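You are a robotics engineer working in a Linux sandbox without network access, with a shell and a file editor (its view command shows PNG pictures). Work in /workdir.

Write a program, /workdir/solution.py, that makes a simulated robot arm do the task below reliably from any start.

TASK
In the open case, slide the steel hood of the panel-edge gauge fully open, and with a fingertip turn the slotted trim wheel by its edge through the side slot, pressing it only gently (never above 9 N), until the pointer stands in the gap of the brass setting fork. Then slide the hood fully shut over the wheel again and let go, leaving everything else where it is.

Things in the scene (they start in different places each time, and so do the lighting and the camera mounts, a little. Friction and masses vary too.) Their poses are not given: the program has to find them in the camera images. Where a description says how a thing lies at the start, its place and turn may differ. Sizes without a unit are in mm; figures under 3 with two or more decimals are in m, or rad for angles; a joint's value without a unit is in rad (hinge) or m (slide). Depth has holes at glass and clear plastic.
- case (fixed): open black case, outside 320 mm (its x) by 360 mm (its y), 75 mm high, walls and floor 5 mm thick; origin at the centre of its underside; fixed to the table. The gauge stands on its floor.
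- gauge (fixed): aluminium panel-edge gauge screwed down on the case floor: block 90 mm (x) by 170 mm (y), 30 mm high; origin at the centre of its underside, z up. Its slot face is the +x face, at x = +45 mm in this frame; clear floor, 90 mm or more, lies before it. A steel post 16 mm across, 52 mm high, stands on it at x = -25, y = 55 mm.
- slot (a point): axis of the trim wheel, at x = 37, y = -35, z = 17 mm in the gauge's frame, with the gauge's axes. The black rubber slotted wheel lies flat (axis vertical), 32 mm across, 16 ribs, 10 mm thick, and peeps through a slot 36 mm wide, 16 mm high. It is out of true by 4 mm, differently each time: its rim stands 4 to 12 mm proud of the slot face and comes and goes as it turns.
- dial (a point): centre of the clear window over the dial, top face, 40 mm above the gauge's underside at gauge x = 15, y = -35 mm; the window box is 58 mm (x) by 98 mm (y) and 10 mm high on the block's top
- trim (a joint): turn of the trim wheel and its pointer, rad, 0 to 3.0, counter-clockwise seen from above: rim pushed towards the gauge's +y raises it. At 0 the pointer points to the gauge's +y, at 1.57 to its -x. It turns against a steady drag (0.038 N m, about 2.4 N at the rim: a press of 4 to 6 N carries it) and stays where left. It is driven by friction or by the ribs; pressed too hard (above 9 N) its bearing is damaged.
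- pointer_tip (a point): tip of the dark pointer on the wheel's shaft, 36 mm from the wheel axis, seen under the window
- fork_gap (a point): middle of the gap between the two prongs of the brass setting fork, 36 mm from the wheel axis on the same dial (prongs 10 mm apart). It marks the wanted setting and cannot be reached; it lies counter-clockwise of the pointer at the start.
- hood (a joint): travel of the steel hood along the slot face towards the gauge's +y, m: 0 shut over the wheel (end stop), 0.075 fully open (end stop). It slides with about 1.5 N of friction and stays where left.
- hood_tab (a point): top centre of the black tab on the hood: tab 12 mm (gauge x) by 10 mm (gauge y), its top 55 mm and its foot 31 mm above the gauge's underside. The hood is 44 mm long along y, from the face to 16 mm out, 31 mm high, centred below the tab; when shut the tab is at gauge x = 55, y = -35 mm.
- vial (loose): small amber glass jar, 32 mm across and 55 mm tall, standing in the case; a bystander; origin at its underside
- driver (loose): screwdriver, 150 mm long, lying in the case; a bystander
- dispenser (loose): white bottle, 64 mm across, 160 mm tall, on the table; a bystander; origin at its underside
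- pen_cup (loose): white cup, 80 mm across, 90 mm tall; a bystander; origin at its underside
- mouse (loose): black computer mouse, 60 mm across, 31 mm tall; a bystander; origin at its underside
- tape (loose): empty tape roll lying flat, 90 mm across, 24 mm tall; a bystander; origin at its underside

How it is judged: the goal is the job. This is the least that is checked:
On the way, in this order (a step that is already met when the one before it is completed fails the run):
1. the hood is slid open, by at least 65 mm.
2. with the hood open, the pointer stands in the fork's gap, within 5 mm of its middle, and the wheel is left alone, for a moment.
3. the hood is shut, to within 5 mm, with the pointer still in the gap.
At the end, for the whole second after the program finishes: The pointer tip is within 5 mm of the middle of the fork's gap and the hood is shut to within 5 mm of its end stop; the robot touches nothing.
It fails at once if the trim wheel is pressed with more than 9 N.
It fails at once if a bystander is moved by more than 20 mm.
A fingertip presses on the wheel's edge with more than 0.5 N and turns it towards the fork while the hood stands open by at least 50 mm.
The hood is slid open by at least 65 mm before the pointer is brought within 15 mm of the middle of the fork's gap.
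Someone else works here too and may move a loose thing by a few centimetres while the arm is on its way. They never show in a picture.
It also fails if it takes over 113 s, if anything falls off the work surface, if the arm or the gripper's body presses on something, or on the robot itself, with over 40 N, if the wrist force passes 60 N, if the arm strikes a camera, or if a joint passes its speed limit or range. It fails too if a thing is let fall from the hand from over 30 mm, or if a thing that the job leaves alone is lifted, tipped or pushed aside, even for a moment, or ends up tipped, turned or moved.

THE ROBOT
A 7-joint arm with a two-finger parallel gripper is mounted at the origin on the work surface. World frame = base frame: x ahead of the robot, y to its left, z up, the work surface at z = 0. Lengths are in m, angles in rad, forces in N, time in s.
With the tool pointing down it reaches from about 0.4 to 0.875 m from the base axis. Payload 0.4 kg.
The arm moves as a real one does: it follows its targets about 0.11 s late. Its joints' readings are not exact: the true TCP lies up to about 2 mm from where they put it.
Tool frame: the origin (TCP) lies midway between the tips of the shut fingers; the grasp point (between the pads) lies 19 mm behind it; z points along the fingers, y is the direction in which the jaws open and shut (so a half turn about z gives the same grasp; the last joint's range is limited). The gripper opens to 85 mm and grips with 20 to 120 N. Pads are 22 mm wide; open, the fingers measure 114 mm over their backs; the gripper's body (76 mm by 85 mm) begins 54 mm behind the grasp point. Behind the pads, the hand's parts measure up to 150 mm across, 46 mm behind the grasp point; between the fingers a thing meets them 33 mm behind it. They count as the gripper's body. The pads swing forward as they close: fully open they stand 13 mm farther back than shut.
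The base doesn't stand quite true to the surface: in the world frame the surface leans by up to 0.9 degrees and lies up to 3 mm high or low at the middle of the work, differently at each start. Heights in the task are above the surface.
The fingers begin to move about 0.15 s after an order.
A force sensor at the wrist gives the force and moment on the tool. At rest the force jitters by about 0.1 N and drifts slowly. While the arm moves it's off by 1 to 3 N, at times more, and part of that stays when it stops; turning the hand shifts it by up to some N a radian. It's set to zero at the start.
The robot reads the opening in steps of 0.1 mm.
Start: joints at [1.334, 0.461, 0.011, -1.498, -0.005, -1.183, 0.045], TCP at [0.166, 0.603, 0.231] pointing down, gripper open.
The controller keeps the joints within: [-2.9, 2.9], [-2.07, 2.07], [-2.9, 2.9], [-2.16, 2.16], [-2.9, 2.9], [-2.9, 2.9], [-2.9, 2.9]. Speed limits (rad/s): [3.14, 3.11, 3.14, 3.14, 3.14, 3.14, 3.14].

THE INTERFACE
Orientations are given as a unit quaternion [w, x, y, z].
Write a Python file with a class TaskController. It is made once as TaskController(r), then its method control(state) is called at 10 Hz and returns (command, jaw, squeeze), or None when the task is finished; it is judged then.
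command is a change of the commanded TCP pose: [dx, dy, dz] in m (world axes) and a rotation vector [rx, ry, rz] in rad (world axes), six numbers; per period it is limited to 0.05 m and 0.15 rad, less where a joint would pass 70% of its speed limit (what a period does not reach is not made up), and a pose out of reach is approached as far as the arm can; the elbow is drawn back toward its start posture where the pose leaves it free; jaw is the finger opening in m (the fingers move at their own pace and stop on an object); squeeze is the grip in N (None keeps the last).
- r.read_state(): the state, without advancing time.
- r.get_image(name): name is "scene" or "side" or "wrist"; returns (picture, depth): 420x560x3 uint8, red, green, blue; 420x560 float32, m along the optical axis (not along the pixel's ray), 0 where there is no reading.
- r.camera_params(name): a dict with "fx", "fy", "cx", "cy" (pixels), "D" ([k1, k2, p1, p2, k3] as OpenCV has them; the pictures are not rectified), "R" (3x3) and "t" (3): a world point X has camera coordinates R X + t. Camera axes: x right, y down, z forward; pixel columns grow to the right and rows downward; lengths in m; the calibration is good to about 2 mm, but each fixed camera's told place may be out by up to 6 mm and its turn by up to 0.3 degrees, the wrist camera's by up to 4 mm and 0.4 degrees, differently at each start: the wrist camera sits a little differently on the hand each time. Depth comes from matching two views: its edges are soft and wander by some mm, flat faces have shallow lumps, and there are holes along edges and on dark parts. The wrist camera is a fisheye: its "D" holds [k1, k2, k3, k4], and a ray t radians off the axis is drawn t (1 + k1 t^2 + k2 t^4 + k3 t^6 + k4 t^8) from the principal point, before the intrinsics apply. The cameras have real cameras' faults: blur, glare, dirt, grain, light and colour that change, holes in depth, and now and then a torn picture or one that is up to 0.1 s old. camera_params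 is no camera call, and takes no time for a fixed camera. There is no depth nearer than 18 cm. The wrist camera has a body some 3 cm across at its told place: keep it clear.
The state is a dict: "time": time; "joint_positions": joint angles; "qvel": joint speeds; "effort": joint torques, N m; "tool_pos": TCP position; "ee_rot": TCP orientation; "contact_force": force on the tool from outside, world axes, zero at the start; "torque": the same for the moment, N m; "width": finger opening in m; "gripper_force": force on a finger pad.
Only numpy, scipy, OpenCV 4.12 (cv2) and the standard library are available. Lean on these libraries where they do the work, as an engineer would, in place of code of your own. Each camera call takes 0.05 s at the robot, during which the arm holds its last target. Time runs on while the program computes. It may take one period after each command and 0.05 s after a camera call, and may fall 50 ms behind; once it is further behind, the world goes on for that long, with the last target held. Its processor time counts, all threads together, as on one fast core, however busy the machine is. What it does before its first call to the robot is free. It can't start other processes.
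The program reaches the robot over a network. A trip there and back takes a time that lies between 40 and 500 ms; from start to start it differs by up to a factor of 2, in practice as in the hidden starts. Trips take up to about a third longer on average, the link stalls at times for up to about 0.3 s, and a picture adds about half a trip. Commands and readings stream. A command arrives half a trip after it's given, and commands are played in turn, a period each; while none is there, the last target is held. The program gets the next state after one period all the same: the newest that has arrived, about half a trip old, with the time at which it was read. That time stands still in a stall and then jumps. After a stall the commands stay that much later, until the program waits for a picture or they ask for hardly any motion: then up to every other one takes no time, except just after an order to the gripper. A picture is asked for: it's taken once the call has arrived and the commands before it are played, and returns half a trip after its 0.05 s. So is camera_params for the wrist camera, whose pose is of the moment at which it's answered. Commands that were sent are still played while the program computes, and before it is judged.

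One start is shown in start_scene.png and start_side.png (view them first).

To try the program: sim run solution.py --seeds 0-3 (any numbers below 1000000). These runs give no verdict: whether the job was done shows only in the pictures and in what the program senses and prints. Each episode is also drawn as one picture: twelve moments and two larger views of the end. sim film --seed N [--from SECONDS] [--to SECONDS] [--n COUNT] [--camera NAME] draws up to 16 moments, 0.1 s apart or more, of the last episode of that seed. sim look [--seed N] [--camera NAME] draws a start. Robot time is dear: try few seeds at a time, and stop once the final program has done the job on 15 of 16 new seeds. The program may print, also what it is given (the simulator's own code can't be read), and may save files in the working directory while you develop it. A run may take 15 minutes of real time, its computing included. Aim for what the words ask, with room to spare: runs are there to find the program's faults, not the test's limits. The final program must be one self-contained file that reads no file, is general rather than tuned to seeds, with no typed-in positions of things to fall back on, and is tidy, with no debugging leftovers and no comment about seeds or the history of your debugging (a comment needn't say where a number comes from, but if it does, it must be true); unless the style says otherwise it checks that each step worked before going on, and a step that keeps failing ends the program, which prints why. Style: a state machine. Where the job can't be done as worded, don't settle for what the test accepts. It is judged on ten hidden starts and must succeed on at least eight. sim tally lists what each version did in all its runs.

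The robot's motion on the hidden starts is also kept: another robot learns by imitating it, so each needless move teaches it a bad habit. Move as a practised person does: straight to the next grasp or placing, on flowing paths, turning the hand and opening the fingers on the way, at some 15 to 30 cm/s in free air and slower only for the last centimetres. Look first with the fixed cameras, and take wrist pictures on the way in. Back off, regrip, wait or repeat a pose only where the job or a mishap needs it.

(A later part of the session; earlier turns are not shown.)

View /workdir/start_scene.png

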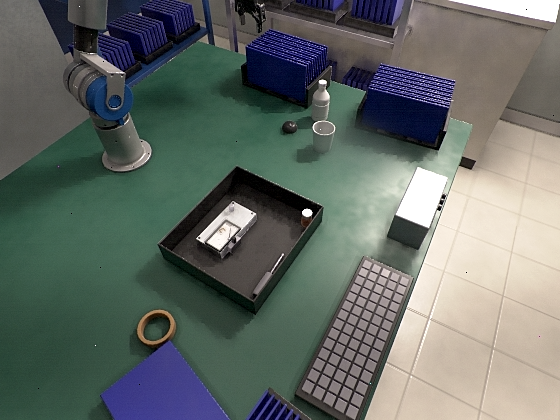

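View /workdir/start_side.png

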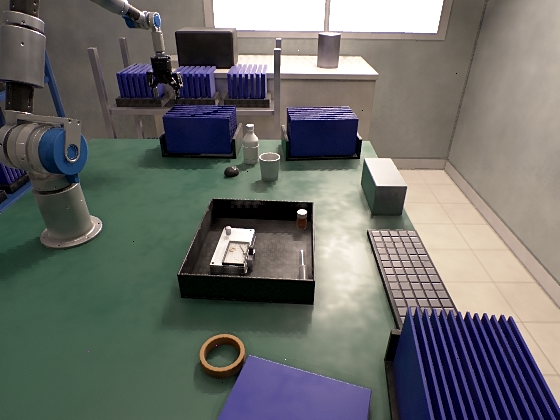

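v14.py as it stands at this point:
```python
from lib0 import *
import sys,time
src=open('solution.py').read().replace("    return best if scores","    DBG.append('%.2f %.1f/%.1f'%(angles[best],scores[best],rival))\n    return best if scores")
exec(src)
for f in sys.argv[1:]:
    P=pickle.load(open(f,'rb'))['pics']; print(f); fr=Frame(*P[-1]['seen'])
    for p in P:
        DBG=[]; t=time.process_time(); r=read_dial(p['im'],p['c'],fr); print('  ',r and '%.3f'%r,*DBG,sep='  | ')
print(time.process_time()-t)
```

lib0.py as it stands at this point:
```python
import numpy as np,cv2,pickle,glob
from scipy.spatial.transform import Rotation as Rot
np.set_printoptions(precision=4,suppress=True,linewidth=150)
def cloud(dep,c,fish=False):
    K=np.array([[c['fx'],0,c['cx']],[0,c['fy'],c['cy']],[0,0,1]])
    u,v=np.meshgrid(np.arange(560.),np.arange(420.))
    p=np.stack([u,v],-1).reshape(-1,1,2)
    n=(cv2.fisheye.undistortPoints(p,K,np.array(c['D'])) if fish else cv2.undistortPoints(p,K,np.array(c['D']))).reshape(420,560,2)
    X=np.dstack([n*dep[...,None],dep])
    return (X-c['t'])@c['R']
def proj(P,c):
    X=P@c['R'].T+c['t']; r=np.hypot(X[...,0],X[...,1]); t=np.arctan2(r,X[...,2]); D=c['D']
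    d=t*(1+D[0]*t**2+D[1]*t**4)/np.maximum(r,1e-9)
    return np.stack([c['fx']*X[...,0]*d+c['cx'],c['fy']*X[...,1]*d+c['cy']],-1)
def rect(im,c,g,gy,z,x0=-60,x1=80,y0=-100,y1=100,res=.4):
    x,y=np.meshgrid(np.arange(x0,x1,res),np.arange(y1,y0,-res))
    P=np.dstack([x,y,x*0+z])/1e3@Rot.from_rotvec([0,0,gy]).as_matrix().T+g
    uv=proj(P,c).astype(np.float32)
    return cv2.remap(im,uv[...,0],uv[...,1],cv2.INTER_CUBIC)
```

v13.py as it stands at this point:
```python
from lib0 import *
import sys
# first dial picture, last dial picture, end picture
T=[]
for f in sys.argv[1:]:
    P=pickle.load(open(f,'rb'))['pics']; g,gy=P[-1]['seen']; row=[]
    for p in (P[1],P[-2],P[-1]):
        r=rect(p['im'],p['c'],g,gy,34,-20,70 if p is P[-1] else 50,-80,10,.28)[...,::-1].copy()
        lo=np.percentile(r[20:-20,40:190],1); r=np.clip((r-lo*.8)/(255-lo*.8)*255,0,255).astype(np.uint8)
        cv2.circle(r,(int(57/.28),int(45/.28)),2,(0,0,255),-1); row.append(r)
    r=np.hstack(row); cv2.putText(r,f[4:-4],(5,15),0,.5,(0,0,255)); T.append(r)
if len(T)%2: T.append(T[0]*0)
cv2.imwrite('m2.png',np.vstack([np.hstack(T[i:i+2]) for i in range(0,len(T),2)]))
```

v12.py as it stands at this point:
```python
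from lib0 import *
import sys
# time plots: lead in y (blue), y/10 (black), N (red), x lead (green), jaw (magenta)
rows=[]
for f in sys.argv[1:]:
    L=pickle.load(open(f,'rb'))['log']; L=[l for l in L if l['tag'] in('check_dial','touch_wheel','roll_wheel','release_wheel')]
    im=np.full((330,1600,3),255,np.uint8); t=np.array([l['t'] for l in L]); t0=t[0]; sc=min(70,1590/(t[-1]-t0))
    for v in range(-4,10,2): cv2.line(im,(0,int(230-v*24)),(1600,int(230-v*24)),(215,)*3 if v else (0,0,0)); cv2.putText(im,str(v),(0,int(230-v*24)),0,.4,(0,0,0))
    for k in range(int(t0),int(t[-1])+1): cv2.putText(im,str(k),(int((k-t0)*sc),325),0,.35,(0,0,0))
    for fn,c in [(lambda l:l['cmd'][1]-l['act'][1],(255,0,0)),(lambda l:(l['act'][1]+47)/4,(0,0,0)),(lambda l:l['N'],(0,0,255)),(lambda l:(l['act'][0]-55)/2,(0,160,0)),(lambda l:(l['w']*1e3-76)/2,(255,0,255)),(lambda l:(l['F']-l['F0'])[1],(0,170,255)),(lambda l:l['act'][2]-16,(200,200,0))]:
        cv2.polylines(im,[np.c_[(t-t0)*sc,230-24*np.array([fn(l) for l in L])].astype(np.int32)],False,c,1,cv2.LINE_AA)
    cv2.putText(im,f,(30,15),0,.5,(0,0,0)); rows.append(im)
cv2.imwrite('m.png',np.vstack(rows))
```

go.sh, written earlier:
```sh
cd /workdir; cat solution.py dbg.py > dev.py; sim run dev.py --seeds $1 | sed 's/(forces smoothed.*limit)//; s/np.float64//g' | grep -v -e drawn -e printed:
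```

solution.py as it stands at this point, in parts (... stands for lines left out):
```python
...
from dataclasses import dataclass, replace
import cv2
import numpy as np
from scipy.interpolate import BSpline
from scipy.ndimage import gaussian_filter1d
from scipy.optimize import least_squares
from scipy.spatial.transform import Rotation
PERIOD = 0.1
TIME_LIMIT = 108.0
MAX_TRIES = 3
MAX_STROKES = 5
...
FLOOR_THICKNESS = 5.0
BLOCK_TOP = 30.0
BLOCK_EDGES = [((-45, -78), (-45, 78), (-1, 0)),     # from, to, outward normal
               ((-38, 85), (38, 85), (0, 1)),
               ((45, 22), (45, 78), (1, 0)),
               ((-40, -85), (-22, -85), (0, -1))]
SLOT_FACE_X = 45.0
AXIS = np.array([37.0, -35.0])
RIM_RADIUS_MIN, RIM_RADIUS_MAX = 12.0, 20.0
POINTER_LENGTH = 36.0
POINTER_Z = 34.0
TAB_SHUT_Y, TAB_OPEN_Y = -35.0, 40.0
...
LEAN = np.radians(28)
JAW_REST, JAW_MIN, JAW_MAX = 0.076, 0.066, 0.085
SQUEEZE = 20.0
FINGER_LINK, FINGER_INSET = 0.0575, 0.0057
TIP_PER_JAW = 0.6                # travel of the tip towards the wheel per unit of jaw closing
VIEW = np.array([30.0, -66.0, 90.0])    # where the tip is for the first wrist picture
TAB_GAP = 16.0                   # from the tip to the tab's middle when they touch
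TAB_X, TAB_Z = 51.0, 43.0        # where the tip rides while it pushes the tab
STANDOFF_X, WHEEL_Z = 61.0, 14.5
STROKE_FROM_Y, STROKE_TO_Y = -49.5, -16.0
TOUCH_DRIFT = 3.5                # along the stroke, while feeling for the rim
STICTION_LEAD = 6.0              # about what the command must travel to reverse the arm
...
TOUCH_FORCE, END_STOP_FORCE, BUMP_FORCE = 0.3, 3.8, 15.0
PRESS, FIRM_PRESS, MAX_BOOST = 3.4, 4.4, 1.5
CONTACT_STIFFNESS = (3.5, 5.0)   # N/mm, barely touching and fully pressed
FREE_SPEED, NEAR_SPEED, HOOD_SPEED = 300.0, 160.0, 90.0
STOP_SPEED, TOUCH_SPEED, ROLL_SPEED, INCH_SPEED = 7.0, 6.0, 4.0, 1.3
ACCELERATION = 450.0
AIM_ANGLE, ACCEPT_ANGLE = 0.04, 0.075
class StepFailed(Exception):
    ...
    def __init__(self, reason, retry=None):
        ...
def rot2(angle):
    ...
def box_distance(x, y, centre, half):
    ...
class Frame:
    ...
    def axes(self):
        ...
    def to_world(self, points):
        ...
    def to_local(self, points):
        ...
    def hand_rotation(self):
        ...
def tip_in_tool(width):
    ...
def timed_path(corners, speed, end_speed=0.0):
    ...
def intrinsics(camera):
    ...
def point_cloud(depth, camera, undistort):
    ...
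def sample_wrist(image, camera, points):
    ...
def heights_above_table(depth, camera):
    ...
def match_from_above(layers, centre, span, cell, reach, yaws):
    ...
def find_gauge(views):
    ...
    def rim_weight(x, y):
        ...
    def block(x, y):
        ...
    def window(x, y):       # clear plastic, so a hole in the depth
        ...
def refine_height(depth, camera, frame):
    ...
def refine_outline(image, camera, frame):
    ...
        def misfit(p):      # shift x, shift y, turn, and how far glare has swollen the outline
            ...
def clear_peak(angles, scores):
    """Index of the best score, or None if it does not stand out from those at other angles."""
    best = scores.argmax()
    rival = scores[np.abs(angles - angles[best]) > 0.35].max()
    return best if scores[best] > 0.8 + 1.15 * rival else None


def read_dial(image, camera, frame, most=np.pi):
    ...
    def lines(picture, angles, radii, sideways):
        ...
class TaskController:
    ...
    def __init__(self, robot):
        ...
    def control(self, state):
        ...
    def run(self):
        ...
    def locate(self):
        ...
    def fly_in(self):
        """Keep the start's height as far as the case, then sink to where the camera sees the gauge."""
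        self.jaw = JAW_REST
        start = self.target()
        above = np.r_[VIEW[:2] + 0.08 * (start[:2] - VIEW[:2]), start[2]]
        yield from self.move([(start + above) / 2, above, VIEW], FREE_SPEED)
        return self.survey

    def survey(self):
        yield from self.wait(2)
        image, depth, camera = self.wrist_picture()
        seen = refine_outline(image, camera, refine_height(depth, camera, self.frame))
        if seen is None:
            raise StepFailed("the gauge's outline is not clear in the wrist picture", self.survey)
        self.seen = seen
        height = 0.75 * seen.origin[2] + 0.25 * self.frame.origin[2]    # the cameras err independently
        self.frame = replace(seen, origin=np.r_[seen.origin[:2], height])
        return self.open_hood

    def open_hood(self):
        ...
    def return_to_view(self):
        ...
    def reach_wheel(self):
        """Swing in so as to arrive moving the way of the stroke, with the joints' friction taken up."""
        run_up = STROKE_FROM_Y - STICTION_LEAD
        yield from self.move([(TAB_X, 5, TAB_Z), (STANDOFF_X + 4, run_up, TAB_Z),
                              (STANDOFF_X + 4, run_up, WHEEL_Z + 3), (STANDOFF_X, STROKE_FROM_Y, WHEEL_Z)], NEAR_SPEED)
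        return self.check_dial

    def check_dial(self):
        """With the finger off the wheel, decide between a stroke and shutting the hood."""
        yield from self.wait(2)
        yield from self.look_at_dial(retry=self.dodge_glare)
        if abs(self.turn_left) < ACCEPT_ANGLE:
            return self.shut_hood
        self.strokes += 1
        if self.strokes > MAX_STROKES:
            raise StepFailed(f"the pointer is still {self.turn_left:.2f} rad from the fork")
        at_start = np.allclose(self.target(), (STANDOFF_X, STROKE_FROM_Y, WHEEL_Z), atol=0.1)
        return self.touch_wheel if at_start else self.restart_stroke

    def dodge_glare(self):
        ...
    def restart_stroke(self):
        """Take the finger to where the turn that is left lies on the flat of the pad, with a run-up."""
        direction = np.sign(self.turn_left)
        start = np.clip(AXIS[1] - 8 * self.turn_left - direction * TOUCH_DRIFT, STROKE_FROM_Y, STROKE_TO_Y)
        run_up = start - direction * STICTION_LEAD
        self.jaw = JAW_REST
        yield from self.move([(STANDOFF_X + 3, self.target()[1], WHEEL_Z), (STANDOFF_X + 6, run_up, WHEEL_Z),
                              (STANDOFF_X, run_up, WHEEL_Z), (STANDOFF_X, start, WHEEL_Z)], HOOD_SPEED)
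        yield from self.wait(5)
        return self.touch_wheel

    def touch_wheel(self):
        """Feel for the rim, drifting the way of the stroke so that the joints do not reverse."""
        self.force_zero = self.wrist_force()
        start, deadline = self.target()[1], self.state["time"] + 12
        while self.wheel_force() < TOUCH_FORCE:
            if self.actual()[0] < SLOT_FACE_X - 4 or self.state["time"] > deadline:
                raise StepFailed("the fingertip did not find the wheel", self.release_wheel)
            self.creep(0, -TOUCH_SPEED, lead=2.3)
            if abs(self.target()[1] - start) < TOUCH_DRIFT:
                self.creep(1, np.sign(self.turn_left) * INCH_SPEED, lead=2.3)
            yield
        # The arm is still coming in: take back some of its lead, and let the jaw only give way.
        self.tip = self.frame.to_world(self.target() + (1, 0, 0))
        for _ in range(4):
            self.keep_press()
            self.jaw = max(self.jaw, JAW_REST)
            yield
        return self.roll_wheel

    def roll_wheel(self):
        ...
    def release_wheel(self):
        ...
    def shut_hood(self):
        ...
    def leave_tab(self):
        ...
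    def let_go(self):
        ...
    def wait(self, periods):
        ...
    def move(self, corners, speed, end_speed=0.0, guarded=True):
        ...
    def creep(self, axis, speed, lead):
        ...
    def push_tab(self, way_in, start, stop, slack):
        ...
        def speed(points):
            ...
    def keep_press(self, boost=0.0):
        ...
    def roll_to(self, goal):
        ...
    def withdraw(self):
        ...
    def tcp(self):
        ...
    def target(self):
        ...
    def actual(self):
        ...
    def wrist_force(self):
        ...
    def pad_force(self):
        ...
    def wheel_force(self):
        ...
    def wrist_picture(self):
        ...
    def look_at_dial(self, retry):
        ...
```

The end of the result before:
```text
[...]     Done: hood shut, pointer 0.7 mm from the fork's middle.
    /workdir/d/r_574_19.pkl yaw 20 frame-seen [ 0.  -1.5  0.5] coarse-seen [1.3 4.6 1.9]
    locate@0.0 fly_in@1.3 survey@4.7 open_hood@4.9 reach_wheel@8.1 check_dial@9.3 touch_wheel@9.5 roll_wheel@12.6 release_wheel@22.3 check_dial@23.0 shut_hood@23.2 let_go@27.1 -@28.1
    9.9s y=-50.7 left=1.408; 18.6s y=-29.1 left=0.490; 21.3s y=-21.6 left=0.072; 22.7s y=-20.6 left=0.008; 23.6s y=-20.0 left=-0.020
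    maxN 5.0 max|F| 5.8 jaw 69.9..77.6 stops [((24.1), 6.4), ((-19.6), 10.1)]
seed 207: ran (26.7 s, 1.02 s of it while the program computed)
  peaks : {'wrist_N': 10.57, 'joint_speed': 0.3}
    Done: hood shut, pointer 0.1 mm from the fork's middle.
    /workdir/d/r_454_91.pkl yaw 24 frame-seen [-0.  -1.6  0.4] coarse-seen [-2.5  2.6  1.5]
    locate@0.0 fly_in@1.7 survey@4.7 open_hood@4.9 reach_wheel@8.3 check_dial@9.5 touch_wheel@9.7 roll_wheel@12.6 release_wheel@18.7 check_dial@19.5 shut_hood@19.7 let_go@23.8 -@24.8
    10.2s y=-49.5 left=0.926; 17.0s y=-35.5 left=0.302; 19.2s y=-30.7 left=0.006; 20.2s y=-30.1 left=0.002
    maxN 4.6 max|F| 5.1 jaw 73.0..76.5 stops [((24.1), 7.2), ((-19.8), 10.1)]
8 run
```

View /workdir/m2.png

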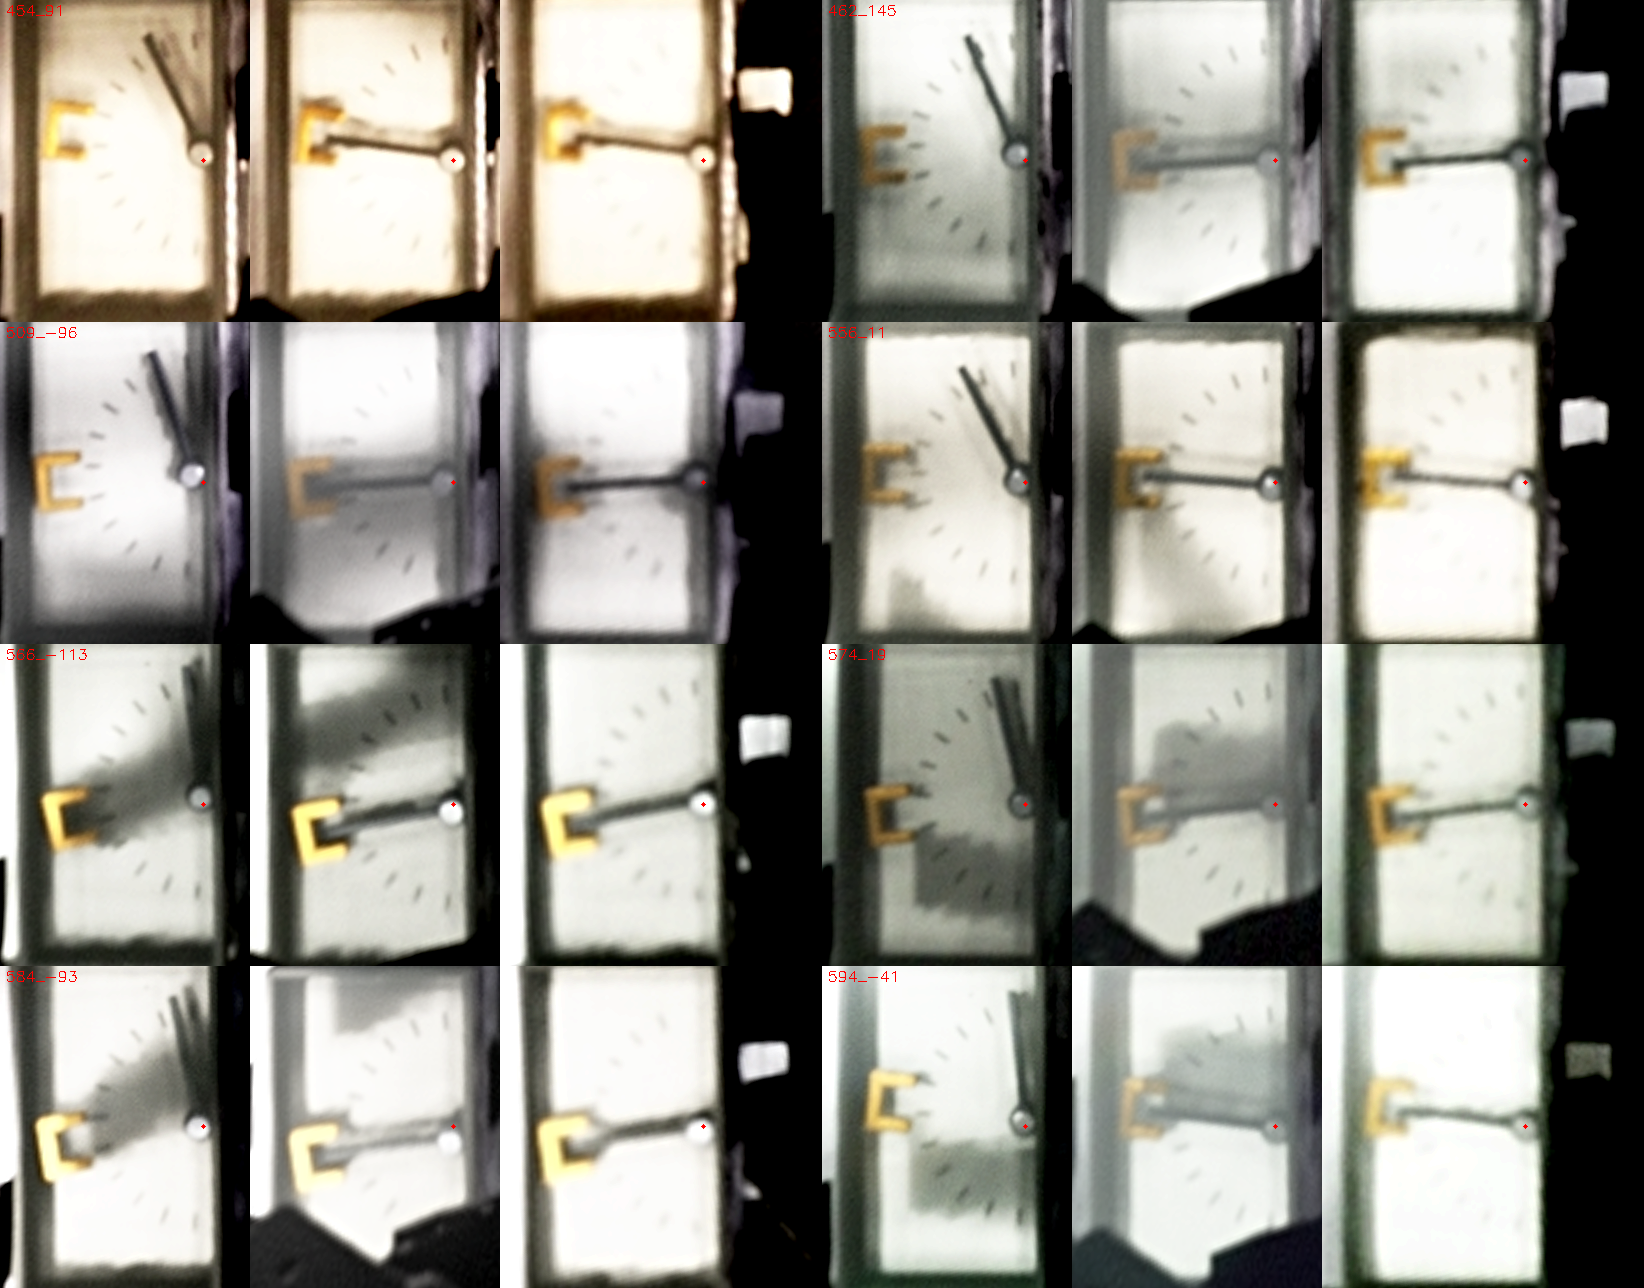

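```bash
cd /workdir; python3 v14.py d/r_* d/a/r_* | grep -A2 pkl | grep -v '^--' | paste - - - | sed 's/  */ /g'; python3 v14.py d/r_566* d/r_509* d/r_574*
```

```text
d/r_454_91.pkl	 | 0.968 | 1.41 26.2/6.5 | 0.44 47.6/7.1	 | 0.926 | 1.34 40.7/5.4 | 0.43 48.3/13.4
d/r_462_145.pkl	 | 1.108 | 1.56 23.4/1.8 | 0.43 47.6/16.0	 | 1.070 | 1.52 17.2/4.0 | 0.40 63.1/17.9
d/r_509_-96.pkl	 | 1.234 | 1.60 24.4/3.0 | 0.36 19.0/4.3	 | None | 1.56 28.5/1.8 | 0.35 28.2/25.3
d/r_556_11.pkl	 | 1.060 | 1.56 34.3/2.9 | 0.47 56.9/11.8	 | 0.970 | 1.48 19.9/3.6 | 0.50 76.7/14.3
d/r_566_-113.pkl	 | 1.624 | 1.73 25.2/1.4 | 0.16 12.1/1.1	 | None | 1.67 49.5/3.8 | 1.81 7.3/6.8
d/r_574_19.pkl	 | 1.470 | 1.68 38.9/5.3 | 0.22 59.4/6.8	 | 1.408 | 1.64 41.4/5.7 | 0.24 29.6/3.0
d/r_584_-93.pkl	 | 1.554 | 1.72 29.6/2.6 | 0.20 25.9/0.5	 | 1.418 | 1.68 34.1/3.1 | 0.31 6.3/4.2
d/r_594_-41.pkl	 | 1.402 | 1.44 13.7/2.5 | 0.08 11.7/0.2	 | 1.304 | 1.37 36.3/5.4 | 0.07 12.0/2.1
d/a/r_434_55.pkl	 | 0.914 | 1.46 33.9/2.3 | 0.53 60.6/8.5	 | 0.852 | 1.44 42.6/6.2 | 0.56 95.7/21.6
d/a/r_450_24.pkl	 | 0.856 | 1.38 22.4/1.8 | 0.52 25.2/8.0	 | 0.806 | 1.33 14.0/1.4 | 0.54 31.1/12.9
d/a/r_474_20.pkl	 | 1.338 | 1.65 23.0/2.7 | 0.30 47.1/10.7	 | 1.308 | 1.64 23.0/4.0 | 0.30 65.3/7.3
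d/a/r_483_62.pkl	 | 1.234 | 1.62 15.0/0.8 | 0.37 30.2/6.3	 | 1.182 | 1.60 11.8/2.0 | 0.38 27.6/4.2
d/a/r_486_100.pkl	 | 1.386 | 1.67 31.3/3.9 | 0.32 57.4/19.4	 | 1.294 | 1.64 53.5/4.6 | 0.36 55.5/27.2
d/a/r_507_-52.pkl	 | 1.602 | 1.72 23.7/1.1 | 0.16 5.1/1.6	 | 1.516 | 1.67 22.8/1.6 | 0.12 15.6/3.5
d/a/r_514_144.pkl	 | 1.526 | 1.59 32.3/5.7 | 0.08 32.9/3.3	 | 1.466 | 1.60 34.0/5.0 | 0.12 12.6/3.2
d/a/r_529_-167.pkl	 | 1.226 | 1.65 23.4/1.9 | 0.41 46.2/8.9	 | 1.190 | 1.60 24.8/4.7 | 0.42 23.5/5.4
d/a/r_534_111.pkl	 | 1.420 | 1.76 24.3/1.8 | 0.37 48.7/10.6	 | 1.338 | 1.71 44.8/1.1 | 0.41 14.2/9.0
d/a/r_534_70.pkl	 | 1.466 | 1.80 42.8/1.2 | 0.38 43.8/13.3	 | 1.366 | 1.72 40.7/2.6 | 0.36 16.3/5.9
d/a/r_558_-158.pkl	 | 1.378 | 1.69 23.1/2.5 | 0.30 45.5/11.7	 | 1.366 | 1.69 19.9/3.2 | 0.28 65.7/11.4
d/a/r_588_-38.pkl	 | 1.240 | 1.61 27.1/1.3 | 0.37 39.3/4.5	 | 1.178 | 1.57 30.3/3.5 | 0.38 70.7/16.3
d/a/r_594_-79.pkl	 | 1.466 | 1.80 35.8/0.5 | 0.38 63.6/22.2	 | 1.412 | 1.75 41.0/1.1 | 0.36 15.0/7.7
d/a/r_614_92.pkl	 | 0.954 | 1.55 1.5/0.0 | 0.58 1.8/0.1	 | 0.932 | 1.54 8.2/0.5 | 0.58 20.7/1.4
d/a/r_628_31.pkl	 | 1.158 | 1.57 22.8/3.0 | 0.43 35.2/9.7	 | 1.098 | 1.56 26.6/4.5 | 0.44 40.9/13.4
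d/a/r_648_51.pkl	 | 1.492 | 1.61 12.5/2.1 | 0.09 12.1/1.2	 | 1.364 | 1.56 23.0/3.6 | 0.16 16.9/3.5
d/r_566_-113.pkl
    | 1.624  | 1.73 25.2/1.4  | 0.16 12.1/1.1
    | None  | 1.67 49.5/3.8  | 1.81 7.3/6.8
    | None  | 1.73 43.7/2.9  | 0.12 8.2/7.0
    | 1.602  | 1.71 32.8/1.2  | 0.15 22.1/9.9
    | 0.614  | 1.71 46.4/9.6  | 1.11 49.7/27.7
    | 0.184  | 1.72 46.1/2.4  | 1.53 75.7/29.5
    | 0.180  | 1.68 49.4/0.9  | 1.53 71.9/35.6
    | 0.126  | 1.72 46.6/3.9  | 1.60 76.0/31.5
    | 0.118  | 1.72 46.8/1.5  | 1.61 80.0/33.1
    | 0.028  | 1.72 47.5/4.3  | 1.72 83.5/44.9
    | 0.022  | 1.74 48.4/3.6  | 1.73 84.2/42.8
    | 0.010  | 1.69 37.8/1.9  | 1.72 66.7/31.4
d/r_509_-96.pkl
    | 1.234  | 1.60 24.4/3.0  | 0.36 19.0/4.3
    | None  | 1.56 28.5/1.8  | 0.35 28.2/25.3
    | 1.176  | 1.59 29.7/3.4  | 0.36 35.3/20.4
    | 0.506  | 1.60 25.4/0.7  | 1.08 71.7/22.1
    | 0.054  | 1.60 22.7/2.4  | 1.56 36.7/16.5
    | 0.006  | 1.60 18.6/4.0  | 1.60 34.1/11.3
    | -0.010  | 1.59 22.6/1.9  | 1.61 26.9/18.9
    | -0.004  | 1.59 17.1/3.7  | 1.62 53.4/13.1
d/r_574_19.pkl
    | 1.470  | 1.68 38.9/5.3  | 0.22 59.4/6.8
    | 1.408  | 1.64 41.4/5.7  | 0.24 29.6/3.0
    | 0.490  | 1.66 23.2/2.4  | 1.16 25.8/7.9
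    | 0.072  | 1.66 29.8/1.5  | 1.59 29.5/17.2
    | 0.008  | 1.66 31.3/1.9  | 1.65 32.4/17.3
    | -0.020  | 1.64 37.9/3.8  | 1.69 30.1/14.0
    | -0.018  | 1.65 38.5/6.6  | 1.68 50.1/15.2
0.02406981400000019
```

```bash
cd /workdir; cat > v16.py <<'E'
from lib0 import *
D=[]
for f in glob.glob('d/r_*')+glob.glob('d/a/r_*'):
    P=pickle.load(open(f,'rb'))['pics']; D+=[(f,i,p,P[-1]['seen']) for i,p in enumerate(P)]
ref=None
for k in (25,19,15,13,11,9):
    src=open('solution.py').read().replace("    return best if scores","    DBG.append(rival/scores[best])\n    return best if scores").replace('(25, 25)','(%d, %d)'%(k,k))
    exec(src); R=[];Q=[]
    for f,i,p,s in D:
        DBG=[]; r=read_dial(p['im'],p['c'],Frame(*s)); R.append(np.nan if r is None else r); Q.append(DBG[-1])
    R=np.array(R);Q=np.array(Q); ref=R if ref is None else ref
    I=np.array([d[1] for d in D]); near=abs(ref)<.3
    print(k,len(R),'none',np.isnan(R).sum(),'ratio first',np.sort(Q[I==0])[-3:],'second',np.sort(Q[I==1])[-3:],'later',np.sort(Q[I>1])[-5:],'diff near',np.nanmax(abs(R-ref)[near]).round(3),'diff>0.1',[(D[j][0],D[j][1],R[j].round(2)) for j in np.nonzero(abs(R-ref)>.1)[0]])
E
python3 v16.py
```

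```text
25 174 none 3 ratio first [0.3361 0.338  0.3497] second [0.6678 0.898  0.928 ] later [0.582  0.6114 0.6757 0.7021 0.8586] diff near 0.0 diff>0.1 []
19 174 none 1 ratio first [0.3008 0.3316 0.3374] second [0.5906 0.7281 0.7767] later [0.5316 0.5332 0.5673 0.6369 0.6914] diff near 0.018 diff>0.1 []
15 174 none 0 ratio first [0.2828 0.3527 0.4153] second [0.4906 0.5477 0.5511] later [0.4773 0.4802 0.4873 0.5687 0.6738] diff near 0.018 diff>0.1 [('d/a/r_648_51.pkl', 0, np.float64(1.68))]
13 174 none 0 ratio first [0.2049 0.2151 0.359 ] second [0.4194 0.4321 0.5301] later [0.4417 0.4476 0.4682 0.5221 0.6883] diff near 0.018 diff>0.1 [('d/a/r_648_51.pkl', 0, np.float64(1.68))]
11 174 none 0 ratio first [0.2014 0.329  0.3477] second [0.4198 0.4337 0.5017] later [0.4449 0.4618 0.5144 0.5168 0.6764] diff near 0.018 diff>0.1 [('d/a/r_648_51.pkl', 0, np.float64(1.68))]
9 174 none 1 ratio first [0.2096 0.2208 0.3956] second [0.3507 0.5065 0.5291] later [0.4764 0.4851 0.49   0.6017 0.7467] diff near 0.028 diff>0.1 [('d/a/r_648_51.pkl', 0, np.float64(1.68))]
```

```bash
cd /workdir; python3 - <<'E'
s=open('solution.py').read()
def rep(a,b):
    global s
    assert s.count(a)==1,a
    s=s.replace(a,b)
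rep("(25, 25)","(15, 15)")
rep('''    def survey(self):
''','''    def survey(self):
        """Place the gauge exactly, and read the dial while the hand is too high to shade it."""
''')
rep('''        return self.open_hood
''','''        self.turn_left = read_dial(image, camera, seen)
        return self.open_hood
''')
rep('''WHEEL_Z)], NEAR_SPEED)
        return self.check_dial
''','''WHEEL_Z)], NEAR_SPEED)
        if self.turn_left is None or self.turn_left < ACCEPT_ANGLE:
            self.turn_left = None
            return self.check_dial
        return self.touch_wheel
''')
rep('''        self.strokes += 1
        if self.strokes > MAX_STROKES:''','''        if self.strokes >= MAX_STROKES:''')
rep('''        yield from self.wait(5)
''','')
rep('''        self.force_zero = self.wrist_force()
        start, deadline''','''        self.strokes += 1
        self.force_zero = self.wrist_force()
        start, deadline''')
rep('''lead=2.3)
            yield
''','''lead=2.3)
            yield
            if self.actual()[0] > STANDOFF_X - 2:       # short of the rim, so the wrist reads its own offset
                self.force_zero = self.wrist_force()
''')
open('solution.py','w').write(s)
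E
mv d/r_* d/a; bash go.sh 300-307; python3 v13.py d/r_*; python3 v12.py $(ls d/r_* | head -4)
```

View /workdir/m2.png

```text
seed 300: ran (30.95 s, 1.03 s of it while the program computed)
  peaks : {'wrist_N': 10.91, 'joint_speed': 0.23}
    Done: hood shut, pointer 0.6 mm from the fork's middle.
    /workdir/d/r_553_92.pkl yaw -18 frame-seen [-0.   1.4  0.8] coarse-seen [-4.7  4.1  3.4]
    locate@0.0 fly_in@1.7 survey@4.9 open_hood@5.1 reach_wheel@9.1 touch_wheel@10.3 roll_wheel@13.4 release_wheel@22.5 check_dial@23.4 shut_hood@23.6 let_go@28.0 -@29.0
    19.8s y=-31.7 left=0.540; 23.1s y=-22.9 left=-0.004; 24.2s y=-22.1 left=-0.016
    maxN 5.2 max|F| 6.3 jaw 71.7..78.0 stops [((24.2), 6.9), ((-19.8), 8.9)]
seed 301: ran (31.87 s, 1.15 s of it while the program computed)
  peaks : {'wrist_N': 10.7, 'joint_speed': 0.24}
    Done: hood shut, pointer 1.6 mm from the fork's middle.
    /workdir/d/r_584_-97.pkl yaw -7 frame-seen [0.  3.  0.9] coarse-seen [-1.1 10.7  3.5]
    locate@0.0 fly_in@1.9 survey@5.7 open_hood@5.9 reach_wheel@10.4 touch_wheel@11.6 roll_wheel@14.6 release_wheel@23.0 check_dial@23.9 shut_hood@24.2 let_go@28.8 -@29.8
    19.5s y=-33.6 left=0.288; 21.8s y=-29.2 left=0.110; 23.6s y=-26.7 left=-0.050; 24.8s y=-26.1 left=-0.044
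    maxN 5.1 max|F| 5.6 jaw 72.6..76.5 stops [((24.1), 7.6), ((-19.8), 10.1)]
seed 302: ran (37.8 s, 0.78 s of it while the program computed)
  peaks : {'wrist_N': 11.0, 'joint_speed': 0.25}
    Trying again after open_hood: the hood did not reach its open stop.
    Trying again after open_hood: the hood did not reach its open stop.
    Done: hood shut, pointer 1.5 mm from the fork's middle.
    /workdir/d/r_428_48.pkl yaw -5 frame-seen [ 0.   5.8 -0.1] coarse-seen [-3.3  9.2 -3.9]
    locate@0.0 fly_in@1.3 survey@4.5 open_hood@4.7 return_to_view@8.9 survey@10.2 open_hood@10.4 return_to_view@14.6 survey@15.8 open_hood@16.0 reach_wheel@20.3 touch_wheel@21.5 roll_wheel@24.5 release_wheel@29.9 check_dial@30.8 shut_hood@31.0 let_go@35.0 -@36.0
    28.5s y=-36.0 left=0.200; 30.5s y=-32.9 left=0.032; 31.4s y=-31.4 left=0.042
    maxN 5.2 max|F| 5.2 jaw 74.1..76.8 stops [((24.2), 8.9), ((-19.6), 9.6)]
seed 303: ran (56.12 s, 0.94 s of it while the program computed)
  peaks : {'wrist_N': 11.28, 'joint_speed': 0.25}
    Done: hood shut, pointer 1.1 mm from the fork's middle.
    /workdir/d/r_483_-112.pkl yaw -37 frame-seen [-0.  -1.7  1. ] coarse-seen [-9.4 -1.6  4. ]
    locate@0.0 fly_in@1.5 survey@5.2 open_hood@5.3 reach_wheel@9.1 touch_wheel@10.3 roll_wheel@13.9 release_wheel@24.0 check_dial@24.9 restart_stroke@25.1 touch_wheel@26.4 roll_wheel@30.3 release_wheel@47.3 check_dial@48.2 shut_hood@48.4 let_go@53.0 -@54.0
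    20.3s y=-33.3 left=0.366; 22.9s y=-27.3 left=0.110; 24.6s y=-25.1 left=-0.066; 25.7s y=-24.8 left=-0.075; 33.1s y=-36.2 left=-0.066; 34.6s y=-37.0 left=-0.066; 36.5s y=-38.2 left=-0.066; 38.1s y=-39.0 left=-0.066; 39.4s y=-39.8 left=-0.050; 40.6s y=-40.6 left=-0.050; 41.8s y=-42.4 left=-0.042; 43.7s y=-42.9 left=-0.042; 45.2s y=-43.6 left=-0.042; 46.7s y=-44.3 left=-0.042; 47.9s y=-45.4 left=-0.034; 49.0s y=-46.7 left=-0.030
    maxN 5.7 max|F| 6.4 jaw 74.1..78.1 stops [((24.2), 7.4), ((-19.8), 9.7)]
seed 304: ran (29.33 s, 0.68 s of it while the program computed)
  peaks : {'wrist_N': 9.86, 'joint_speed': 0.26}
    Done: hood shut, pointer 0.6 mm from the fork's middle.
    /workdir/d/r_500_143.pkl yaw -2 frame-seen [-0.  -1.2  0.5] coarse-seen [-2.9 -2.1  2.1]
    locate@0.0 fly_in@1.3 survey@4.2 open_hood@4.5 reach_wheel@8.6 touch_wheel@9.8 roll_wheel@12.6 release_wheel@21.4 check_dial@22.2 shut_hood@22.4 let_go@26.4 -@27.4
    18.6s y=-29.9 left=0.586; 21.9s y=-20.4 left=-0.012; 22.9s y=-19.5 left=-0.016
    maxN 4.7 max|F| 6.0 jaw 69.1..77.1 stops [((24.2), 9.1), ((-19.7), 8.3)]
seed 305: ran (50.22 s, 0.8 s of it while the program computed)
  peaks : {'wrist_N': 9.76, 'joint_speed': 0.28}
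    Done: hood shut, pointer 1.5 mm from the fork's middle.
    /workdir/d/r_574_125.pkl yaw 20 frame-seen [ 0.  -0.2  1.7] coarse-seen [-3.3  9.5  6.6]
    locate@0.0 fly_in@1.4 survey@4.6 open_hood@4.8 reach_wheel@8.8 touch_wheel@10.0 roll_wheel@13.4 release_wheel@22.4 check_dial@23.3 restart_stroke@23.5 touch_wheel@24.8 roll_wheel@28.7 release_wheel@41.8 check_dial@42.7 shut_hood@42.9 let_go@47.2 -@48.2
    19.4s y=-29.6 left=0.583; 23.0s y=-20.0 left=-0.036; 24.1s y=-19.2 left=-0.080; 30.9s y=-36.1 left=-0.076; 32.7s y=-37.3 left=-0.054; 34.3s y=-38.8 left=-0.054; 36.0s y=-40.0 left=-0.062; 37.8s y=-42.2 left=-0.060; 39.4s y=-42.9 left=-0.070; 40.8s y=-43.8 left=-0.062; 42.4s y=-45.0 left=-0.036; 43.5s y=-45.1 left=-0.043
    maxN 5.0 max|F| 6.2 jaw 70.4..77.3 stops [((24.1), 7.1), ((-19.6), 9.4)]
seed 306: ran (28.29 s, 0.85 s of it while the program computed)
  peaks : {'wrist_N': 9.28, 'joint_speed': 0.25}
    Done: hood shut, pointer 0.1 mm from the fork's middle.
    /workdir/d/r_550_74.pkl yaw -2 frame-seen [0.  0.9 0. ] coarse-seen [-9.4 -0.   0.1]
    locate@0.0 fly_in@1.4 survey@4.6 open_hood@4.8 reach_wheel@8.6 touch_wheel@9.8 roll_wheel@12.8 release_wheel@20.6 check_dial@21.3 shut_hood@21.5 let_go@25.5 -@26.5
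    17.3s y=-33.2 left=0.316; 19.7s y=-28.3 left=0.050; 21.0s y=-27.1 left=0.002; 21.9s y=-25.5 left=-0.004
    maxN 4.7 max|F| 5.7 jaw 73.0..76.9 stops [((24.1), 6.8), ((-19.8), 7.9)]
seed 307: ran (56.64 s, 0.67 s of it while the program computed)
  peaks : {'wrist_N': 8.36, 'joint_speed': 0.32}
    Stopped in check_dial: the pointer is still -0.15 rad from the fork.
    /workdir/d/r_501_132.pkl yaw 30 frame-seen [-0.  -2.7  0.7] coarse-seen [-6.   4.7  2.6]
    locate@0.0 fly_in@1.4 survey@4.4 open_hood@4.6 reach_wheel@8.1 touch_wheel@9.3 roll_wheel@12.7 release_wheel@19.7 check_dial@20.5 restart_stroke@20.8 touch_wheel@22.0 roll_wheel@26.1 release_wheel@27.7 check_dial@28.6 restart_stroke@28.8 touch_wheel@30.2 roll_wheel@34.3 release_wheel@35.9 check_dial@36.7 restart_stroke@36.9 touch_wheel@38.3 roll_wheel@42.4 release_wheel@44.1 check_dial@45.0 restart_stroke@45.2 touch_wheel@46.5 roll_wheel@50.6 release_wheel@52.1 check_dial@53.0 withdraw@53.2 -@54.7
    17.4s y=-34.4 left=0.415; 20.2s y=-27.5 left=-0.170; 21.3s y=-27.0 left=-0.164; 28.3s y=-36.4 left=0.015; 29.4s y=-37.3 left=-0.158; 36.4s y=-36.5 left=0.007; 37.5s y=-37.3 left=-0.158; 44.7s y=-36.5 left=0.007; 45.7s y=-37.7 left=-0.158; 52.7s y=-36.2 left=0.007; 53.8s y=-37.5 left=-0.150
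    maxN 5.0 max|F| 5.3 jaw 71.7..76.4 stops [((24.1), 8.1), ((-33.7), 5.0)]
8 run
```

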